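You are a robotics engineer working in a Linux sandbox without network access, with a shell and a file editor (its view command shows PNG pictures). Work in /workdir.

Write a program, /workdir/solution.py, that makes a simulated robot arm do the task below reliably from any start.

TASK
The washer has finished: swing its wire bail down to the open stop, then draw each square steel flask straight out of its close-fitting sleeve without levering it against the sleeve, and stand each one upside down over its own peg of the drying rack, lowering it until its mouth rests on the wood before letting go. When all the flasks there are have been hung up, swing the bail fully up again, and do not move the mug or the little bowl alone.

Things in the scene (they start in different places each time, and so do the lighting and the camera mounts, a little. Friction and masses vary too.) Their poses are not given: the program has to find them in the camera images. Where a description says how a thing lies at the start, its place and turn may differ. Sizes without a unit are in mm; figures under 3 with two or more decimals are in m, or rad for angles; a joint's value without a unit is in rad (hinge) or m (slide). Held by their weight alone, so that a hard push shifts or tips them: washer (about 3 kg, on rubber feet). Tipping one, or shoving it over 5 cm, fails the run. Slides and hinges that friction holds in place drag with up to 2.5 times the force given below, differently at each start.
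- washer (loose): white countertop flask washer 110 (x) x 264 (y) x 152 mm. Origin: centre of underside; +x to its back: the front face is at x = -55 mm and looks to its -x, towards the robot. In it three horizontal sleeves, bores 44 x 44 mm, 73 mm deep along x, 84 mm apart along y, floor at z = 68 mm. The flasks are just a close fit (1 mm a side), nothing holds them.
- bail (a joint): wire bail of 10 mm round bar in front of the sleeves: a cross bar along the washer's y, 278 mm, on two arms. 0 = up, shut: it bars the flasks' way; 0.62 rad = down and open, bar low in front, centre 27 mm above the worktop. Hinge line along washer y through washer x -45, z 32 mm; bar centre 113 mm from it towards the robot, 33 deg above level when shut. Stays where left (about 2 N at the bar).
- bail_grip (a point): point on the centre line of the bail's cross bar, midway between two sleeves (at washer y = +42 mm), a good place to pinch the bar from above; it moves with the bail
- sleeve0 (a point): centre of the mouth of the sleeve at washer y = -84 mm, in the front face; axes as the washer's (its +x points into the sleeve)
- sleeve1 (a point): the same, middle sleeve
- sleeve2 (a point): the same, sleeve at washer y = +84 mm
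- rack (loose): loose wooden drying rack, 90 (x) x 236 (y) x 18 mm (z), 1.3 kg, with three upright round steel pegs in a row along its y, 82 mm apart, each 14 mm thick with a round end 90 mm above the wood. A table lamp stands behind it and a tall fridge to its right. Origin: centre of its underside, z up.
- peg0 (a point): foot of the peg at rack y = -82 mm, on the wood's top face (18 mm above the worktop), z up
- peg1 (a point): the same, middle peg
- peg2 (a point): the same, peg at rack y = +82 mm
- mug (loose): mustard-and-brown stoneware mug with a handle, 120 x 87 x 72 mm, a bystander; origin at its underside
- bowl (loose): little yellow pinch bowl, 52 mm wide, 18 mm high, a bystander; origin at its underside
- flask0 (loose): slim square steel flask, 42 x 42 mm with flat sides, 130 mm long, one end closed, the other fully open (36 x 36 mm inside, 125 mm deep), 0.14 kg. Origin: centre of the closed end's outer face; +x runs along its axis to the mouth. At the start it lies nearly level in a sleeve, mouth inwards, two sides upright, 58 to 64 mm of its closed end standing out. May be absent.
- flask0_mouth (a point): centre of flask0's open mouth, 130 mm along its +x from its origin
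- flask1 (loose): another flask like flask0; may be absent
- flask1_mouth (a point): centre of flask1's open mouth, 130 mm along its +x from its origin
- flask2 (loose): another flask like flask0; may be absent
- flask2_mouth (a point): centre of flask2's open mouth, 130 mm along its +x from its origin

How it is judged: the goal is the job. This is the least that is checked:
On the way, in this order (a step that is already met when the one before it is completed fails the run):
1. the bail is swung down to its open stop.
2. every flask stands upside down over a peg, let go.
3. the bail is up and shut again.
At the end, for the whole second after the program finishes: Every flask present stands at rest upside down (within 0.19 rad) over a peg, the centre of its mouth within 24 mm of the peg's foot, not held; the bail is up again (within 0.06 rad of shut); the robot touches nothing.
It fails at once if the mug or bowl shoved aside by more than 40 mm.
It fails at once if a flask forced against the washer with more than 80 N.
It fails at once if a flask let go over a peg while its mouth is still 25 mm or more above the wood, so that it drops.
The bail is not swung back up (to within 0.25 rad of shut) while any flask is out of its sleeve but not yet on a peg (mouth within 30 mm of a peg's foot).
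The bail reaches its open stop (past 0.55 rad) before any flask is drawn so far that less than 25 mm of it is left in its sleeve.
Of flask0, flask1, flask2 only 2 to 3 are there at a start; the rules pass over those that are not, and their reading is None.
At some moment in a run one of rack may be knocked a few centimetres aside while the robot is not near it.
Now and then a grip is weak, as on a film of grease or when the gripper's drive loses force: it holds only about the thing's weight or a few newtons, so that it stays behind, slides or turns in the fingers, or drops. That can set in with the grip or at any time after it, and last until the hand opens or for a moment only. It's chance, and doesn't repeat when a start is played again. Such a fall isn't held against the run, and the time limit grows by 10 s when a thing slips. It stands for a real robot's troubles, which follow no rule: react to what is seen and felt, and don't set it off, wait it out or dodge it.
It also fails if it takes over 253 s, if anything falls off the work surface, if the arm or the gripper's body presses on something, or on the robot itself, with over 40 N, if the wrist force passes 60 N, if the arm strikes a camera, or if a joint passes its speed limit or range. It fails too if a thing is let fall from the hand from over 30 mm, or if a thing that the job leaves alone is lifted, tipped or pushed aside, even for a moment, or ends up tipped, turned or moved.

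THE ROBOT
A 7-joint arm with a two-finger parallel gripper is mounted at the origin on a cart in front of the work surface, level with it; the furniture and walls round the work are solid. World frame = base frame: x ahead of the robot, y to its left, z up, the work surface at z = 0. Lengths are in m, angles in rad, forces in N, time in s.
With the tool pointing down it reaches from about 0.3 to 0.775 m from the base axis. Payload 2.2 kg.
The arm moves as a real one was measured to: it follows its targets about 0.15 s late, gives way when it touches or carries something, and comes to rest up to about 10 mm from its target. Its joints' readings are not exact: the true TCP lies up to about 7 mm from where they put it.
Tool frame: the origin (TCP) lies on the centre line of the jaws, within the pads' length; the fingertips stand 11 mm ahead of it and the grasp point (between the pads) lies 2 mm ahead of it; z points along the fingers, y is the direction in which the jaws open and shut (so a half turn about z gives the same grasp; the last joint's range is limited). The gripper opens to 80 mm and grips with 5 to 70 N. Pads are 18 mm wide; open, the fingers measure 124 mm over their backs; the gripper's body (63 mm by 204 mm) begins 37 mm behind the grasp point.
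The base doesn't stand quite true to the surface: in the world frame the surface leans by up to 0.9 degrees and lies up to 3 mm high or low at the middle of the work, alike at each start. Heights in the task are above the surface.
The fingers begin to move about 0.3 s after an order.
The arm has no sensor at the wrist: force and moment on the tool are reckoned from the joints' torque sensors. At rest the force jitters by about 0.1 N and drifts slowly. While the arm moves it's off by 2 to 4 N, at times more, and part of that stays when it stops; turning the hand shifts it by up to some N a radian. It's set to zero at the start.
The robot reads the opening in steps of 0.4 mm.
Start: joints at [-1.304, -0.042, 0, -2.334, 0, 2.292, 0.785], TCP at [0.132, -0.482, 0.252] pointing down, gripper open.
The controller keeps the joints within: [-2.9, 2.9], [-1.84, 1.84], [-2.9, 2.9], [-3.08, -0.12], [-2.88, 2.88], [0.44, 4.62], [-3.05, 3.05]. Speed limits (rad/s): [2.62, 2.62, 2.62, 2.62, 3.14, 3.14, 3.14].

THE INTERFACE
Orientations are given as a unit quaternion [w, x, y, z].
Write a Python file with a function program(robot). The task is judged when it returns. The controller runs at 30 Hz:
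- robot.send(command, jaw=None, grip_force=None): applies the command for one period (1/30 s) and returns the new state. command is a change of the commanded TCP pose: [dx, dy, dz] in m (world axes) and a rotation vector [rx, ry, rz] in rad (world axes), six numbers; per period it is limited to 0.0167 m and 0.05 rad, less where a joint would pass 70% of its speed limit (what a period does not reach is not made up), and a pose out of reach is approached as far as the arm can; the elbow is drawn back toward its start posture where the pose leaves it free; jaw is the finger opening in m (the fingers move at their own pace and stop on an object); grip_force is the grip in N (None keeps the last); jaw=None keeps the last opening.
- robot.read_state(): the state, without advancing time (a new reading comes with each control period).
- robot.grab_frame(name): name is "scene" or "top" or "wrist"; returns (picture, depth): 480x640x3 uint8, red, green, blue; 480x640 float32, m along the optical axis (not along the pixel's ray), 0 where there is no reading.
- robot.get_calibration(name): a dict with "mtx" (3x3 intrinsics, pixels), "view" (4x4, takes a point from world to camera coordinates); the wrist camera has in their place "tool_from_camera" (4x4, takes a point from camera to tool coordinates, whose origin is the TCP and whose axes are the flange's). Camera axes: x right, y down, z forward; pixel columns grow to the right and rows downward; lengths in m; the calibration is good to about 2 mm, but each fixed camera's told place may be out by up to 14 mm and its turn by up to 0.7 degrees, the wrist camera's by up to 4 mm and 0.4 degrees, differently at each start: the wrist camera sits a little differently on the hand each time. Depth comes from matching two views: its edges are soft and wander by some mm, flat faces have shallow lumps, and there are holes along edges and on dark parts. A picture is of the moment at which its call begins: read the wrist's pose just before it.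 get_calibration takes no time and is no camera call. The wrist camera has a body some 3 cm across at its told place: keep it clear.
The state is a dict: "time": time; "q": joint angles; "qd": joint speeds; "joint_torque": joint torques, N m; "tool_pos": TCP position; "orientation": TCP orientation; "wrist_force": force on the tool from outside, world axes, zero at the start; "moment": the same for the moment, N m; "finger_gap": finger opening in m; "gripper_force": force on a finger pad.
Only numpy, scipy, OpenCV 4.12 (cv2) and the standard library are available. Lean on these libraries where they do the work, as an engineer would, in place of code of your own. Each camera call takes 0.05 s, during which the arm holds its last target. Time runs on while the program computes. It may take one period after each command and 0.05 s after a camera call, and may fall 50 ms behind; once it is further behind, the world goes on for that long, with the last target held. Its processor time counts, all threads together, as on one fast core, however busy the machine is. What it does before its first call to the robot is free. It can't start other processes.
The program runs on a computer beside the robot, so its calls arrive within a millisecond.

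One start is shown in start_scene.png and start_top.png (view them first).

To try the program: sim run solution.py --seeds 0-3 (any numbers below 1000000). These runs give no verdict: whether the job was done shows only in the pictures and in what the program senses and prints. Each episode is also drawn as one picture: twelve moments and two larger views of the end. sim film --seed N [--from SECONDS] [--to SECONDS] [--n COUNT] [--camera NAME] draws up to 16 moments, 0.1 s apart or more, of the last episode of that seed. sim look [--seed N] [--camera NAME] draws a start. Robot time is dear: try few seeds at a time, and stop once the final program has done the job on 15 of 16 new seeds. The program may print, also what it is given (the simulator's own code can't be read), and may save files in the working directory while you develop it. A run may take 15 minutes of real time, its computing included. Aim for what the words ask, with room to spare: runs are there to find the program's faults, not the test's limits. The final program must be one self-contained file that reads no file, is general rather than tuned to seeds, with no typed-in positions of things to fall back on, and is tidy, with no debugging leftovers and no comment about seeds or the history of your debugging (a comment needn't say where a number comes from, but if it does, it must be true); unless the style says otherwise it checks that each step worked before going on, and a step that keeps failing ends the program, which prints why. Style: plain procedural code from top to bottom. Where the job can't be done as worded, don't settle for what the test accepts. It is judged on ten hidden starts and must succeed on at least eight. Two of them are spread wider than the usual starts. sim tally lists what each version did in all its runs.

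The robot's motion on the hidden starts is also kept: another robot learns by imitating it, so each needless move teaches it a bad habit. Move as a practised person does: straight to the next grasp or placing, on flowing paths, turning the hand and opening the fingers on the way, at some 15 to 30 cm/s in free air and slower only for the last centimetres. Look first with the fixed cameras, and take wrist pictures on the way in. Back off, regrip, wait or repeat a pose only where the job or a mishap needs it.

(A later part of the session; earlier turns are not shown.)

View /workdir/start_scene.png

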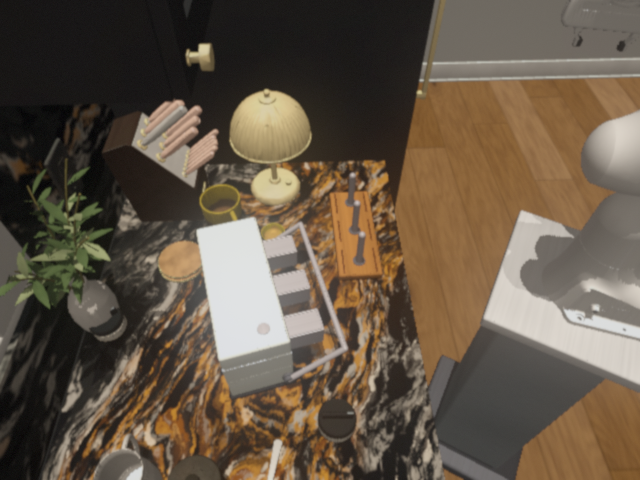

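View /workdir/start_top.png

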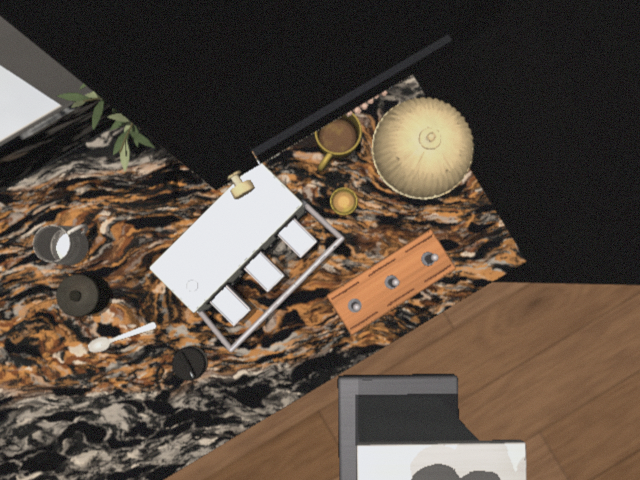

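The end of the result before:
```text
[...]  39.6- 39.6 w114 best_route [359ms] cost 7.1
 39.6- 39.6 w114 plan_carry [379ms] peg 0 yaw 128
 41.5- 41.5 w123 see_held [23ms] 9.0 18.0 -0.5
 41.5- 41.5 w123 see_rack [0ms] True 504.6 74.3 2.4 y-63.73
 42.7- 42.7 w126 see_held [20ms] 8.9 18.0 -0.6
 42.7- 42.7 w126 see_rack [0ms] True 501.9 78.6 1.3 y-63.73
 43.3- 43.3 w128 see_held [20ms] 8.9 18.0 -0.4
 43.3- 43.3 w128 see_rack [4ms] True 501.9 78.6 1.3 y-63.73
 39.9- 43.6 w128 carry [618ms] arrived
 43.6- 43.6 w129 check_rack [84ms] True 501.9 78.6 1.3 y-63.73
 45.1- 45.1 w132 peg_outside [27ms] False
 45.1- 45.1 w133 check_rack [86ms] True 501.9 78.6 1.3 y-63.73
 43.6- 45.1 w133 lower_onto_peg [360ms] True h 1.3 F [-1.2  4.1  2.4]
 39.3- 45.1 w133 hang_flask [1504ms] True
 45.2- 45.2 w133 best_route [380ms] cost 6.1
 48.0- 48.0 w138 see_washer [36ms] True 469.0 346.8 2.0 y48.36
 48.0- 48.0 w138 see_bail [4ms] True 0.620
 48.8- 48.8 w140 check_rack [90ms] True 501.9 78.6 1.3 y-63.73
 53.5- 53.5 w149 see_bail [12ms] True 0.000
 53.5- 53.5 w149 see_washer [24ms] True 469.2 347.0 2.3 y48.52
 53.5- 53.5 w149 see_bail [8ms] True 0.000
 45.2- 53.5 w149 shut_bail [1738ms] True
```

```bash
cd /workdir && cat dev/pt.py; sim --help 2>&1 | head -30; sim run --help 2>&1 | head -20; nproc
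```

```text
from fake import *
import copy
from multiprocessing import Pool
from plantest import go,detail
SC=pickle.load(open('/workdir/data/scenes.pkl','rb'))
def layout(k):
    arm,sc=copy.deepcopy(SC[k%40]); sc.grid=sc.grid.astype(float)
    sc.loose=[]
    if k>=300:
        r=np.random.default_rng(k); sc=pickle.load(open('/workdir/data/run%d.pkl'%(45,30)[k%2],'rb'))['scene']; sc.grid=sc.grid.astype(float); sc.loose=[]; sc.hung={}; sc.bail=0; sc.count=3; sc.sleeved=dict.fromkeys(range(3))
        if k>301: sc.rack=S.frame(sc.rack[:3,3]+[*r.uniform(-.025,.02,1),*r.uniform(-.03,.008,1),0],S.heading(sc.rack)+r.uniform(-.1,.25))
    elif k>=40:
        r=np.random.default_rng(k); wide=k>=200
        for _ in range(2000):
            if wide:
                W=S.frame([r.uniform(.44,.61),r.uniform(.28,.43),0],np.radians(r.uniform(-8,68)))
                R=S.frame([r.uniform(.41,.55),r.uniform(-.02,.16),0],np.radians(r.uniform(-70,75)))
            else:
                W=sc.washer; a=r.uniform(0,6.28); R=S.frame(sc.rack[:3,3]+r.uniform(.025,.045)*np.array([np.cos(a),np.sin(a),0]),S.heading(sc.rack))
            g=np.moveaxis(np.indices((7,15)),0,-1).reshape(-1,2)/[6,14]-.5
            P=S.to_world(R,np.c_[g*S.RACK_SIZE[:2],np.full(len(g),.02)]); Q=S.to_world(W,np.c_[g*[.17,.28]-[.03,0],np.full(len(g),.03)])
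            if min(S.box_distance(S.to_local(W,P),[-.05,0,0],[.21,.29,1]).min(),S.clutter_distance(sc,P).min(),S.clutter_distance(sc,P+[0,0,.1]).min(),S.clutter_distance(sc,P+[0,0,.17]).min()+.01,S.clutter_distance(sc,Q).min())>(.004 if wide else 0): break
        else: W,R=sc.washer,sc.rack
        sc.washer,sc.rack=W,R
        if wide: sc.sleeved={s:S.frame([S.FRONT_X-.061,y,S.SLEEVE_Z]) for s,y in enumerate(S.SLEEVE_Y) if s!=r.integers(0,7)}; sc.sleeved=sc.sleeved if len(sc.sleeved)>1 else {s:S.frame([S.FRONT_X-.061,y,S.SLEEVE_Z]) for s,y in enumerate(S.SLEEVE_Y)}; sc.count=len(sc.sleeved)
    for s in sc.sleeved: sc.sleeved[s]=S.frame([-.116,S.SLEEVE_Y[s],.0865],dip=-.05)
    return arm,sc
def run(k):
    cv2.setNumThreads(1); arm,sc=layout(k); out=['%d W %s %.0f R %s %.0f'%(k,sc.washer[:2,3],np.degrees(S.heading(sc.washer)),sc.rack[:2,3],np.degrees(S.heading(sc.rack)))]; costs=[]; T=0
    places = [(y, pitch) for y in (-0.042, 0.0, 0.042, 0.084, 0.115) for pitch in (0.1, 0.2)]
    c,way,cost=S.best_route(arm,sc,[([S.waypoint(arm.pose,S.FAST)]*3,S.pressing_arrival(sc,*p)) for p in places],.064,S.standing_flasks(sc),bail=False)
    out.append(f'   bail {places[c]} cost {cost:.1f} {go(arm,way)}'); sc.bail=.62; costs.append(cost)
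    br=S.best_route; last=[0]
    def rec(*a,**k):
        r=br(*a,**k); last[0]=r[2]; return r
    S.best_route=rec; n=0
    try:
      while sc.sleeved or sc.loose:
        n+=1; assert n<9
        t=time.process_time(); pegs=S.peg_order(arm,sc); sl=None if sc.loose else min(sc.sleeved); o=list(pegs)
        plan=S.plan_grasp(arm,sc,sl,pegs); t1=time.process_time()-t
        if plan is None: out.append('   RELAY'); sc.loose.append(sc.rack@sc.hung.popitem()[1]); costs.append(20); continue
        lean,way=plan; cost=last[0]
        d1=detail(arm,sc,way,.064,S.standing_flasks(sc)); r1=go(arm,way)
        leave=S.draw_departure(sc,arm.pose,sl); sc.loose.pop() if sl is None else sc.sleeved.pop(sl); hold=np.array([lean,S.GRIP_INSET,0]); t=time.process_time()
        peg,way=S.plan_carry(arm,sc,pegs,hold,[leave],2); t2=time.process_time()-t; c2=last[0]
        d2=detail(arm,sc,way,.042,S.standing_flasks(sc),held=S.in_hand(lean)); r2=go(arm,way); costs+=[cost,c2]; T+=float(r1.split()[0][1:])+float(r2.split()[0][1:])
        out.append(f'   sl{sl} {o} lean {np.degrees(lean):.0f} cost {cost:.1f} {d1} {r1} | peg {peg} yaw {np.degrees(way[-1,3]):.0f} cost {c2:.1f} {d2} {r2} [{t1:.2f} {t2:.2f}]')
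        sc.hung[peg]=np.linalg.inv(sc.rack)@S.hand_frames(arm.pose)@S.in_hand(lean)
    except (S.GiveUp,AssertionError) as e: out.append('   GIVEUP %s'%e); costs.append(200)
    S.best_route=br
    places = [(y, side, tilt) for y in (-0.042, 0.0, 0.042, 0.08, 0.112) for side in (1, -1) for tilt in (0.2, 0.3)]
    c,way,cost=S.best_route(arm,sc,[(S.departure(arm), sum(S.pinching_route(sc, *p)[:2], [])) for p in places],S.BAR_JAW,S.standing_flasks(sc),bail=False)
    out.append(f'   shut {places[c]} cost {cost:.1f} {detail(arm,sc,way,S.BAR_JAW,S.standing_flasks(sc),False)} {go(arm,way)}'); costs.append(cost)
    return k,max(costs),sum(costs)/len(costs),T/sc.count,'\n'.join(out)
if __name__=='__main__':
    if len(sys.argv)>3: exec(sys.argv[3])
    with Pool(4) as p: r=p.map(run,eval(sys.argv[1]),1)
    for k,m,_,_,t in r:
        if m>float(sys.argv[2]): print(t)
    ok=[x for x in r if x[1]<100]
    print('infeasible',[x[0] for x in r if x[1]>=100],'of',len(r),'mean cost %.2f'%np.mean([x[2] for x in ok]),'T/flask %.2f'%np.mean([x[3] for x in ok]))
usage: sim [-h] {run,look,film,tally} ...

positional arguments:
  {run,look,film,tally}

options:
  -h, --help            show this help message and exit
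usage: sim run [-h] [--seeds SEEDS] [--film] program

positional arguments:
  program

options:
  -h, --help     show this help message and exit
  --seeds SEEDS
  --film
4
```

```bash
cd /workdir/dev && export OMP_NUM_THREADS=1 && time python pt.py "range(200,300)" 99 | grep -E "^[0-9]|GIVEUP|infeas"; echo; time python pt.py "range(200,300)" 99 "S.LEANS=np.radians([10,17,25,33,41,52,63])" | grep -E "^[0-9]|GIVEUP|infeas"
```

```text
225 W [0.54 0.34] 68 R [0.44 0.1 ] 61
   GIVEUP there is no room for the hand to take the next flask
238 W [0.61 0.39] 61 R [0.5  0.06] 36
   GIVEUP there is no room for the hand to take the next flask
255 W [0.58 0.35] 51 R [0.49 0.09] 26
   GIVEUP there is no room for the hand to take the next flask
272 W [0.51 0.33] 42 R [0.51 0.02] 68
   GIVEUP there is no room to hang the flask on any free peg
278 W [0.56 0.3 ] 13 R [0.49 0.03] 72
   GIVEUP there is no room to hang the flask on any free peg
287 W [0.58 0.39] -8 R [0.51 0.12] 67
   GIVEUP there is no room to hang the flask on any free peg
infeasible [225, 238, 255, 272, 278, 287] of 100 mean cost 9.38 T/flask 7.22

225 W [0.54 0.34] 68 R [0.44 0.1 ] 61
   GIVEUP there is no room for the hand to take the next flask
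238 W [0.61 0.39] 61 R [0.5  0.06] 36
   GIVEUP there is no room for the hand to take the next flask
255 W [0.58 0.35] 51 R [0.49 0.09] 26
   GIVEUP there is no room for the hand to take the next flask
272 W [0.51 0.33] 42 R [0.51 0.02] 68
   GIVEUP there is no room to hang the flask on any free peg
278 W [0.56 0.3 ] 13 R [0.49 0.03] 72
   GIVEUP there is no room to hang the flask on any free peg
287 W [0.58 0.39] -8 R [0.51 0.12] 67
   GIVEUP there is no room to hang the flask on any free peg
infeasible [225, 238, 255, 272, 278, 287] of 100 mean cost 9.36 T/flask 7.20

real	1m21.699s
user	5m9.642s
sys	0m1.772s

real	1m25.075s
user	5m22.300s
sys	0m1.629s
```

```bash
cd /workdir/dev && export OMP_NUM_THREADS=1 && cat > t20.py <<'E'
from pt import *
np.set_printoptions(precision=2,suppress=True,linewidth=200)
print('real layouts: W', np.array([[*s.washer[:2,3],np.degrees(S.heading(s.washer))] for a,s in SC]).T, sep='\n')
print('R', np.array([[*s.rack[:2,3],np.degrees(S.heading(s.rack))] for a,s in SC]).T, sep='\n')
for k in (225,238,255):
    arm,sc=layout(k); sc.bail=.62; sl=min(sc.sleeved); f=S.flask_at(sc,sl); print(k,sl)
    for lean in np.radians([-10,0,10,25,41,52,63,75,85]):
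        g=S.grasp_pose(f,lean,.5); d=S.spline(np.array(S.draw_departure(sc,g,sl)),4)[:6]; T=S.hand_frames(d)
        print('  lean %.0f'%np.degrees(lean),[np.round(S.room(sc,T,b,[]).min()*1e3) for b in S.hand_balls(arm,.042)],'clutter',[np.round((S.clutter_distance(sc,S.ball_centres(T,b))-b[:,3]).min()*1e3) for b in S.hand_balls(arm,.042)])
E
python t20.py; python pt.py "[272,278,287]" 99
```

```text
real layouts: W
[[ 0.51  0.5   0.53  0.57  0.48  0.53  0.54  0.55  0.59  0.51  0.48  0.53  0.57  0.58  0.46  0.56  0.46  0.55  0.56  0.47  0.57  0.52  0.58  0.51  0.57  0.5   0.47  0.55  0.52  0.53  0.53  0.55
   0.56  0.5   0.53  0.48  0.48  0.57  0.49  0.51]
 [ 0.38  0.35  0.39  0.36  0.33  0.41  0.3   0.32  0.4   0.36  0.31  0.36  0.38  0.36  0.36  0.37  0.33  0.33  0.36  0.32  0.37  0.35  0.36  0.39  0.39  0.36  0.32  0.4   0.37  0.39  0.37  0.36
   0.4   0.32  0.4   0.33  0.33  0.37  0.31  0.36]
 [54.75 27.14 32.66 36.19 23.45 47.64 18.82  5.77 26.75 28.38 15.59 36.03 41.05 41.27 48.5  20.08 51.9   4.99 26.45 16.01 34.25 44.49 30.59 57.67 35.74 41.9  50.05 43.75 23.87 51.9  47.84 37.17
  31.89 19.37 38.63 41.16 41.07 41.69 45.15 27.77]]
R
[[  0.47   0.5    0.48   0.51   0.5    0.51   0.48   0.48   0.49   0.46   0.54   0.47   0.47   0.42   0.49   0.45   0.54   0.52   0.46   0.49   0.46   0.44   0.49   0.45   0.45   0.49   0.46   0.47
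    0.48   0.47   0.48   0.52   0.45   0.49   0.53   0.53   0.5    0.49   0.51   0.49]
 [  0.14   0.04   0.08   0.02   0.04   0.09   0.01   0.04   0.01   0.03   0.03   0.06   0.1    0.13   0.11   0.12  -0.     0.03   0.03   0.02   0.11   0.13   0.04   0.09   0.11   0.01   0.07   0.06
    0.04   0.13   0.     0.02   0.09   0.     0.03   0.01   0.03   0.04   0.01  -0.  ]
 [ 50.34  15.6   47.39  40.47   7.98  -9.82  37.83  52.22  20.69  23.4   30.67  44.88  -8.6   38.1  -63.67  49.1   17.74  14.51  27.48  13.17  47.43  41.15   1.86  12.79  26.57  44.81  50.63  23.05
   38.21  45.16  25.92  19.21  45.45  18.53 -10.63  19.59  41.16  47.25  30.72  37.42]]
225 0
  lean -10 [np.float64(30.0), np.float64(-15.0), np.float64(-15.0), np.float64(9.0)] clutter [np.float64(48.0), np.float64(-15.0), np.float64(76.0), np.float64(9.0)]
  lean 0 [np.float64(34.0), np.float64(-25.0), np.float64(-1.0), np.float64(-4.0)] clutter [np.float64(48.0), np.float64(-25.0), np.float64(66.0), np.float64(-4.0)]
  lean 10 [np.float64(35.0), np.float64(-35.0), np.float64(11.0), np.float64(-15.0)] clutter [np.float64(48.0), np.float64(-35.0), np.float64(63.0), np.float64(-15.0)]
  lean 25 [np.float64(35.0), np.float64(-35.0), np.float64(25.0), np.float64(-27.0)] clutter [np.float64(48.0), np.float64(-35.0), np.float64(55.0), np.float64(-27.0)]
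  lean 41 [np.float64(35.0), np.float64(-21.0), np.float64(41.0), np.float64(-37.0)] clutter [np.float64(49.0), np.float64(-21.0), np.float64(41.0), np.float64(-37.0)]
  lean 52 [np.float64(35.0), np.float64(-15.0), np.float64(34.0), np.float64(-37.0)] clutter [np.float64(49.0), np.float64(-15.0), np.float64(34.0), np.float64(-37.0)]
  lean 63 [np.float64(35.0), np.float64(-7.0), np.float64(27.0), np.float64(-15.0)] clutter [np.float64(49.0), np.float64(-7.0), np.float64(27.0), np.float64(-15.0)]
  lean 75 [np.float64(35.0), np.float64(-16.0), np.float64(18.0), np.float64(-33.0)] clutter [np.float64(51.0), np.float64(12.0), np.float64(18.0), np.float64(4.0)]
  lean 85 [np.float64(35.0), np.float64(-21.0), np.float64(22.0), np.float64(-52.0)] clutter [np.float64(51.0), np.float64(17.0), np.float64(22.0), np.float64(25.0)]
238 0
  lean -10 [np.float64(30.0), np.float64(2.0), np.float64(-16.0), np.float64(24.0)] clutter [np.float64(51.0), np.float64(2.0), np.float64(99.0), np.float64(25.0)]
  lean 0 [np.float64(34.0), np.float64(-6.0), np.float64(-2.0), np.float64(12.0)] clutter [np.float64(51.0), np.float64(-6.0), np.float64(91.0), np.float64(12.0)]
  lean 10 [np.float64(35.0), np.float64(-15.0), np.float64(10.0), np.float64(-5.0)] clutter [np.float64(52.0), np.float64(-15.0), np.float64(82.0), np.float64(-5.0)]
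  lean 25 [np.float64(35.0), np.float64(-25.0), np.float64(24.0), np.float64(-12.0)] clutter [np.float64(48.0), np.float64(-25.0), np.float64(73.0), np.float64(-12.0)]
  lean 41 [np.float64(35.0), np.float64(-25.0), np.float64(44.0), np.float64(-27.0)] clutter [np.float64(51.0), np.float64(-25.0), np.float64(56.0), np.float64(-27.0)]
  lean 52 [np.float64(35.0), np.float64(-25.0), np.float64(49.0), np.float64(-27.0)] clutter [np.float64(49.0), np.float64(-25.0), np.float64(49.0), np.float64(-27.0)]
  lean 63 [np.float64(35.0), np.float64(-13.0), np.float64(34.0), np.float64(-23.0)] clutter [np.float64(50.0), np.float64(-13.0), np.float64(34.0), np.float64(-23.0)]
  lean 75 [np.float64(35.0), np.float64(5.0), np.float64(34.0), np.float64(-19.0)] clutter [np.float64(52.0), np.float64(5.0), np.float64(34.0), np.float64(-7.0)]
  lean 85 [np.float64(35.0), np.float64(-3.0), np.float64(29.0), np.float64(-42.0)] clutter [np.float64(52.0), np.float64(-3.0), np.float64(29.0), np.float64(4.0)]
255 0
  lean -10 [np.float64(30.0), np.float64(-7.0), np.float64(-17.0), np.float64(15.0)] clutter [np.float64(66.0), np.float64(-7.0), np.float64(77.0), np.float64(15.0)]
  lean 0 [np.float64(34.0), np.float64(-10.0), np.float64(-3.0), np.float64(14.0)] clutter [np.float64(66.0), np.float64(-10.0), np.float64(69.0), np.float64(14.0)]
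  lean 10 [np.float64(33.0), np.float64(-10.0), np.float64(9.0), np.float64(10.0)] clutter [np.float64(71.0), np.float64(-10.0), np.float64(69.0), np.float64(10.0)]
  lean 25 [np.float64(28.0), np.float64(-7.0), np.float64(23.0), np.float64(7.0)] clutter [np.float64(70.0), np.float64(-7.0), np.float64(65.0), np.float64(7.0)]
  lean 41 [np.float64(24.0), np.float64(-3.0), np.float64(43.0), np.float64(8.0)] clutter [np.float64(72.0), np.float64(-2.0), np.float64(65.0), np.float64(8.0)]
  lean 52 [np.float64(21.0), np.float64(-12.0), np.float64(58.0), np.float64(14.0)] clutter [np.float64(72.0), np.float64(6.0), np.float64(62.0), np.float64(14.0)]
  lean 63 [np.float64(18.0), np.float64(-15.0), np.float64(52.0), np.float64(-6.0)] clutter [np.float64(77.0), np.float64(19.0), np.float64(64.0), np.float64(21.0)]
  lean 75 [np.float64(17.0), np.float64(-22.0), np.float64(35.0), np.float64(-30.0)] clutter [np.float64(78.0), np.float64(25.0), np.float64(66.0), np.float64(38.0)]
  lean 85 [np.float64(16.0), np.float64(-23.0), np.float64(20.0), np.float64(-39.0)] clutter [np.float64(78.0), np.float64(34.0), np.float64(64.0), np.float64(55.0)]
272 W [0.51 0.33] 42 R [0.51 0.02] 68
   bail (-0.042, 0.2) cost 9.6 T5.0 dx0.12 miss0.004 slack0.24@4
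   sl0 [0, 1, 2] lean 25 cost 10.9 [7, 12, 20, 56, 124, 206] T1.4 dx0.06 miss0.001 slack0.43@4 | peg 1 yaw 122 cost 6.7 [25, 18, 35, 56, 171, 180, 20] T4.5 dx0.06 miss0.010 slack0.37@4 [0.87 0.22]
   sl1 [0, 2] lean 17 cost 12.9 [7, 12, 15, 59, 165, 212] T2.7 dx0.08 miss0.005 slack0.49@4 | peg 2 yaw 98 cost 6.5 [24, 26, 30, 28, 120, 166, 19] T4.3 dx0.06 miss0.004 slack0.32@4 [0.73 0.23]
   GIVEUP there is no room to hang the flask on any free peg
   shut (0.112, 1, 0.3) cost 5.3 [7, 14, 29, 55, 139, 164] T3.5 dx0.08 miss0.002 slack0.36@4
278 W [0.56 0.3 ] 13 R [0.49 0.03] 72
   bail (-0.042, 0.2) cost 9.5 T5.1 dx0.09 miss0.004 slack0.22@4
   sl0 [0, 1, 2] lean 17 cost 12.4 [7, 12, 16, 56, 109, 189] T1.4 dx0.08 miss0.001 slack0.45@4 | peg 1 yaw 133 cost 7.7 [25, 13, 20, 41, 145, 151, 19] T4.9 dx0.06 miss0.005 slack0.34@4 [0.85 0.21]
   sl1 [0, 2] lean 17 cost 12.9 [7, 12, 16, 50, 151, 172] T3.2 dx0.11 miss0.008 slack0.52@4 | peg 2 yaw 93 cost 6.5 [23, 26, 29, 36, 135, 176, 17] T4.5 dx0.09 miss0.005 slack0.42@4 [0.71 0.23]
   GIVEUP there is no room to hang the flask on any free peg
   shut (0.042, -1, 0.3) cost 5.3 [7, 14, 37, 78, 137, 226] T3.5 dx0.10 miss0.001 slack0.26@7
287 W [0.58 0.39] -8 R [0.51 0.12] 67
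   bail (-0.042, 0.2) cost 10.7 T5.6 dx0.10 miss0.010 slack0.20@4
   sl0 [0, 1, 2] lean 25 cost 10.9 [6, 12, 20, 56, 107, 236] T1.4 dx0.12 miss0.000 slack0.44@7 | peg 1 yaw -128 cost 7.7 [25, 20, 44, 84, 92, 222, 19] T5.0 dx0.12 miss0.008 slack0.37@7 [0.90 0.21]
   sl1 [0, 2] lean 25 cost 13.0 [7, 12, 23, 55, 92, 243] T3.2 dx0.16 miss0.008 slack0.55@4 | peg 2 yaw 120 cost 7.1 [25, 21, 44, 49, 91, 225, 19] T5.0 dx0.16 miss0.007 slack0.55@7 [0.72 0.23]
   GIVEUP there is no room to hang the flask on any free peg
   shut (-0.042, 1, 0.3) cost 5.5 [7, 14, 37, 55, 100, 279] T3.5 dx0.15 miss0.004 slack0.81@4
infeasible [272, 278, 287] of 3 mean cost nan T/flask nan
numpy/_core/fromnumeric.py:3860: RuntimeWarning: Mean of empty slice.
  return _methods._mean(a, axis=axis, dtype=dtype,
numpy/_core/_methods.py:144: RuntimeWarning: invalid value encountered in scalar divide
  ret = ret.dtype.type(ret / rcount)
```

```bash
cd /workdir && python - <<'E'
import ast,re
src=open('solution.py').read(); t=ast.parse(src)
print('long',[i+1 for i,l in enumerate(src.split('\n')) if len(l)>105])
names=[n.id for n in ast.walk(t) if isinstance(n,ast.Name) and isinstance(n.ctx,ast.Load)]
top=[]
for n in t.body:
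    if isinstance(n,(ast.FunctionDef,ast.ClassDef)): top.append(n.name)
    if isinstance(n,ast.Assign): top+=[x.id for tt in n.targets for x in ast.walk(tt) if isinstance(x,ast.Name)]
    if isinstance(n,(ast.Import,ast.ImportFrom)): top+=[a.asname or a.name for a in n.names]
print('unused top',[n for n in top if n not in names])
for f in ast.walk(t):
    if isinstance(f,ast.FunctionDef):
        st={n.id for n in ast.walk(f) if isinstance(n,ast.Name) and isinstance(n.ctx,ast.Store)}|{a.arg for a in f.args.args}
        ld={n.id for n in ast.walk(f) if isinstance(n,ast.Name) and isinstance(n.ctx,ast.Load)}
        u=st-ld-{'_'}
        if u: print(f.name,u)
print(re.findall(r'.*(?:seed|debug|TODO|open\().*',src))
E
md5sum solution.py; cp solution.py dev/sol_final_candidate.py; sim run solution.py --seeds 200-207 2>&1 | tail -70
```

```text
long []
unused top ['program']
[]
9a2f21031eda7a8854986d67b2770eab  solution.py
seed 200: ran (32.56 s, 1.12 s of it while the program computed)
  peaks (forces smoothed over 0.04 s; joint_speed as a share of its limit): {'wrist_N': 10.51, 'joint_speed': 0.55}
  printed:
    2 flasks hung up and the bail shut
seed 201: ran (44.23 s, 1.49 s of it while the program computed)
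  peaks (forces smoothed over 0.04 s; joint_speed as a share of its limit): {'wrist_N': 16.4, 'joint_speed': 0.59}
  printed:
    the rack has moved by 17 mm
    3 flasks hung up and the bail shut
seed 202: ran (44.27 s, 1.7 s of it while the program computed)
  peaks (forces smoothed over 0.04 s; joint_speed as a share of its limit): {'wrist_N': 10.46, 'joint_speed': 0.55}
  printed:
    the peg is not as planned
    3 flasks hung up and the bail shut
seed 203: ran (47.23 s, 1.68 s of it while the program computed)
  peaks (forces smoothed over 0.04 s; joint_speed as a share of its limit): {'wrist_N': 12.64, 'joint_speed': 0.57}
  printed:
    the peg is not as planned
    3 flasks hung up and the bail shut
seed 204: ran (32.24 s, 1.18 s of it while the program computed)
  peaks (forces smoothed over 0.04 s; joint_speed as a share of its limit): {'wrist_N': 12.37, 'joint_speed': 0.52}
  printed:
    2 flasks hung up and the bail shut
seed 205: ran (33.52 s, 1.17 s of it while the program computed)
  peaks (forces smoothed over 0.04 s; joint_speed as a share of its limit): {'wrist_N': 12.83, 'joint_speed': 0.52}
  printed:
    2 flasks hung up and the bail shut
seed 206: ran (12.99 s, 1.27 s of it while the program computed)
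  peaks (forces smoothed over 0.04 s; joint_speed as a share of its limit): {'wrist_N': 14.7, 'joint_speed': 0.49}
  printed:
    the grip on the flask has failed
    Gave up: there is no room to hang the flask on any free peg.
seed 207: ran (60.44 s, 2.12 s of it while the program computed)
  peaks (forces smoothed over 0.04 s; joint_speed as a share of its limit): {'wrist_N': 9.62, 'joint_speed': 0.6}
  printed:
    the rack has moved by 39 mm
    the grip on the flask has failed
    the peg is not as planned
    the peg is not as planned
    the peg is not as planned
    the peg is not as planned
    the peg is not as planned
    the peg is not as planned
    the peg is not as planned
    the peg is not as planned
    Gave up: the flask will not go over peg 0.
seed 200 drawn, picture: /workdir/pics/film_106_200.png
seed 201 drawn, picture: /workdir/pics/film_106_201.png
seed 202 drawn, picture: /workdir/pics/film_106_202.png
seed 203 drawn, picture: /workdir/pics/film_106_203.png
seed 204 drawn, picture: /workdir/pics/film_106_204.png
seed 205 drawn, picture: /workdir/pics/film_106_205.png
seed 206 drawn, picture: /workdir/pics/film_106_206.png
seed 207 drawn, picture: /workdir/pics/film_106_207.png
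8 run
```

View /workdir/pics/film_106_206.png

View /workdir/pics/film_106_207.png

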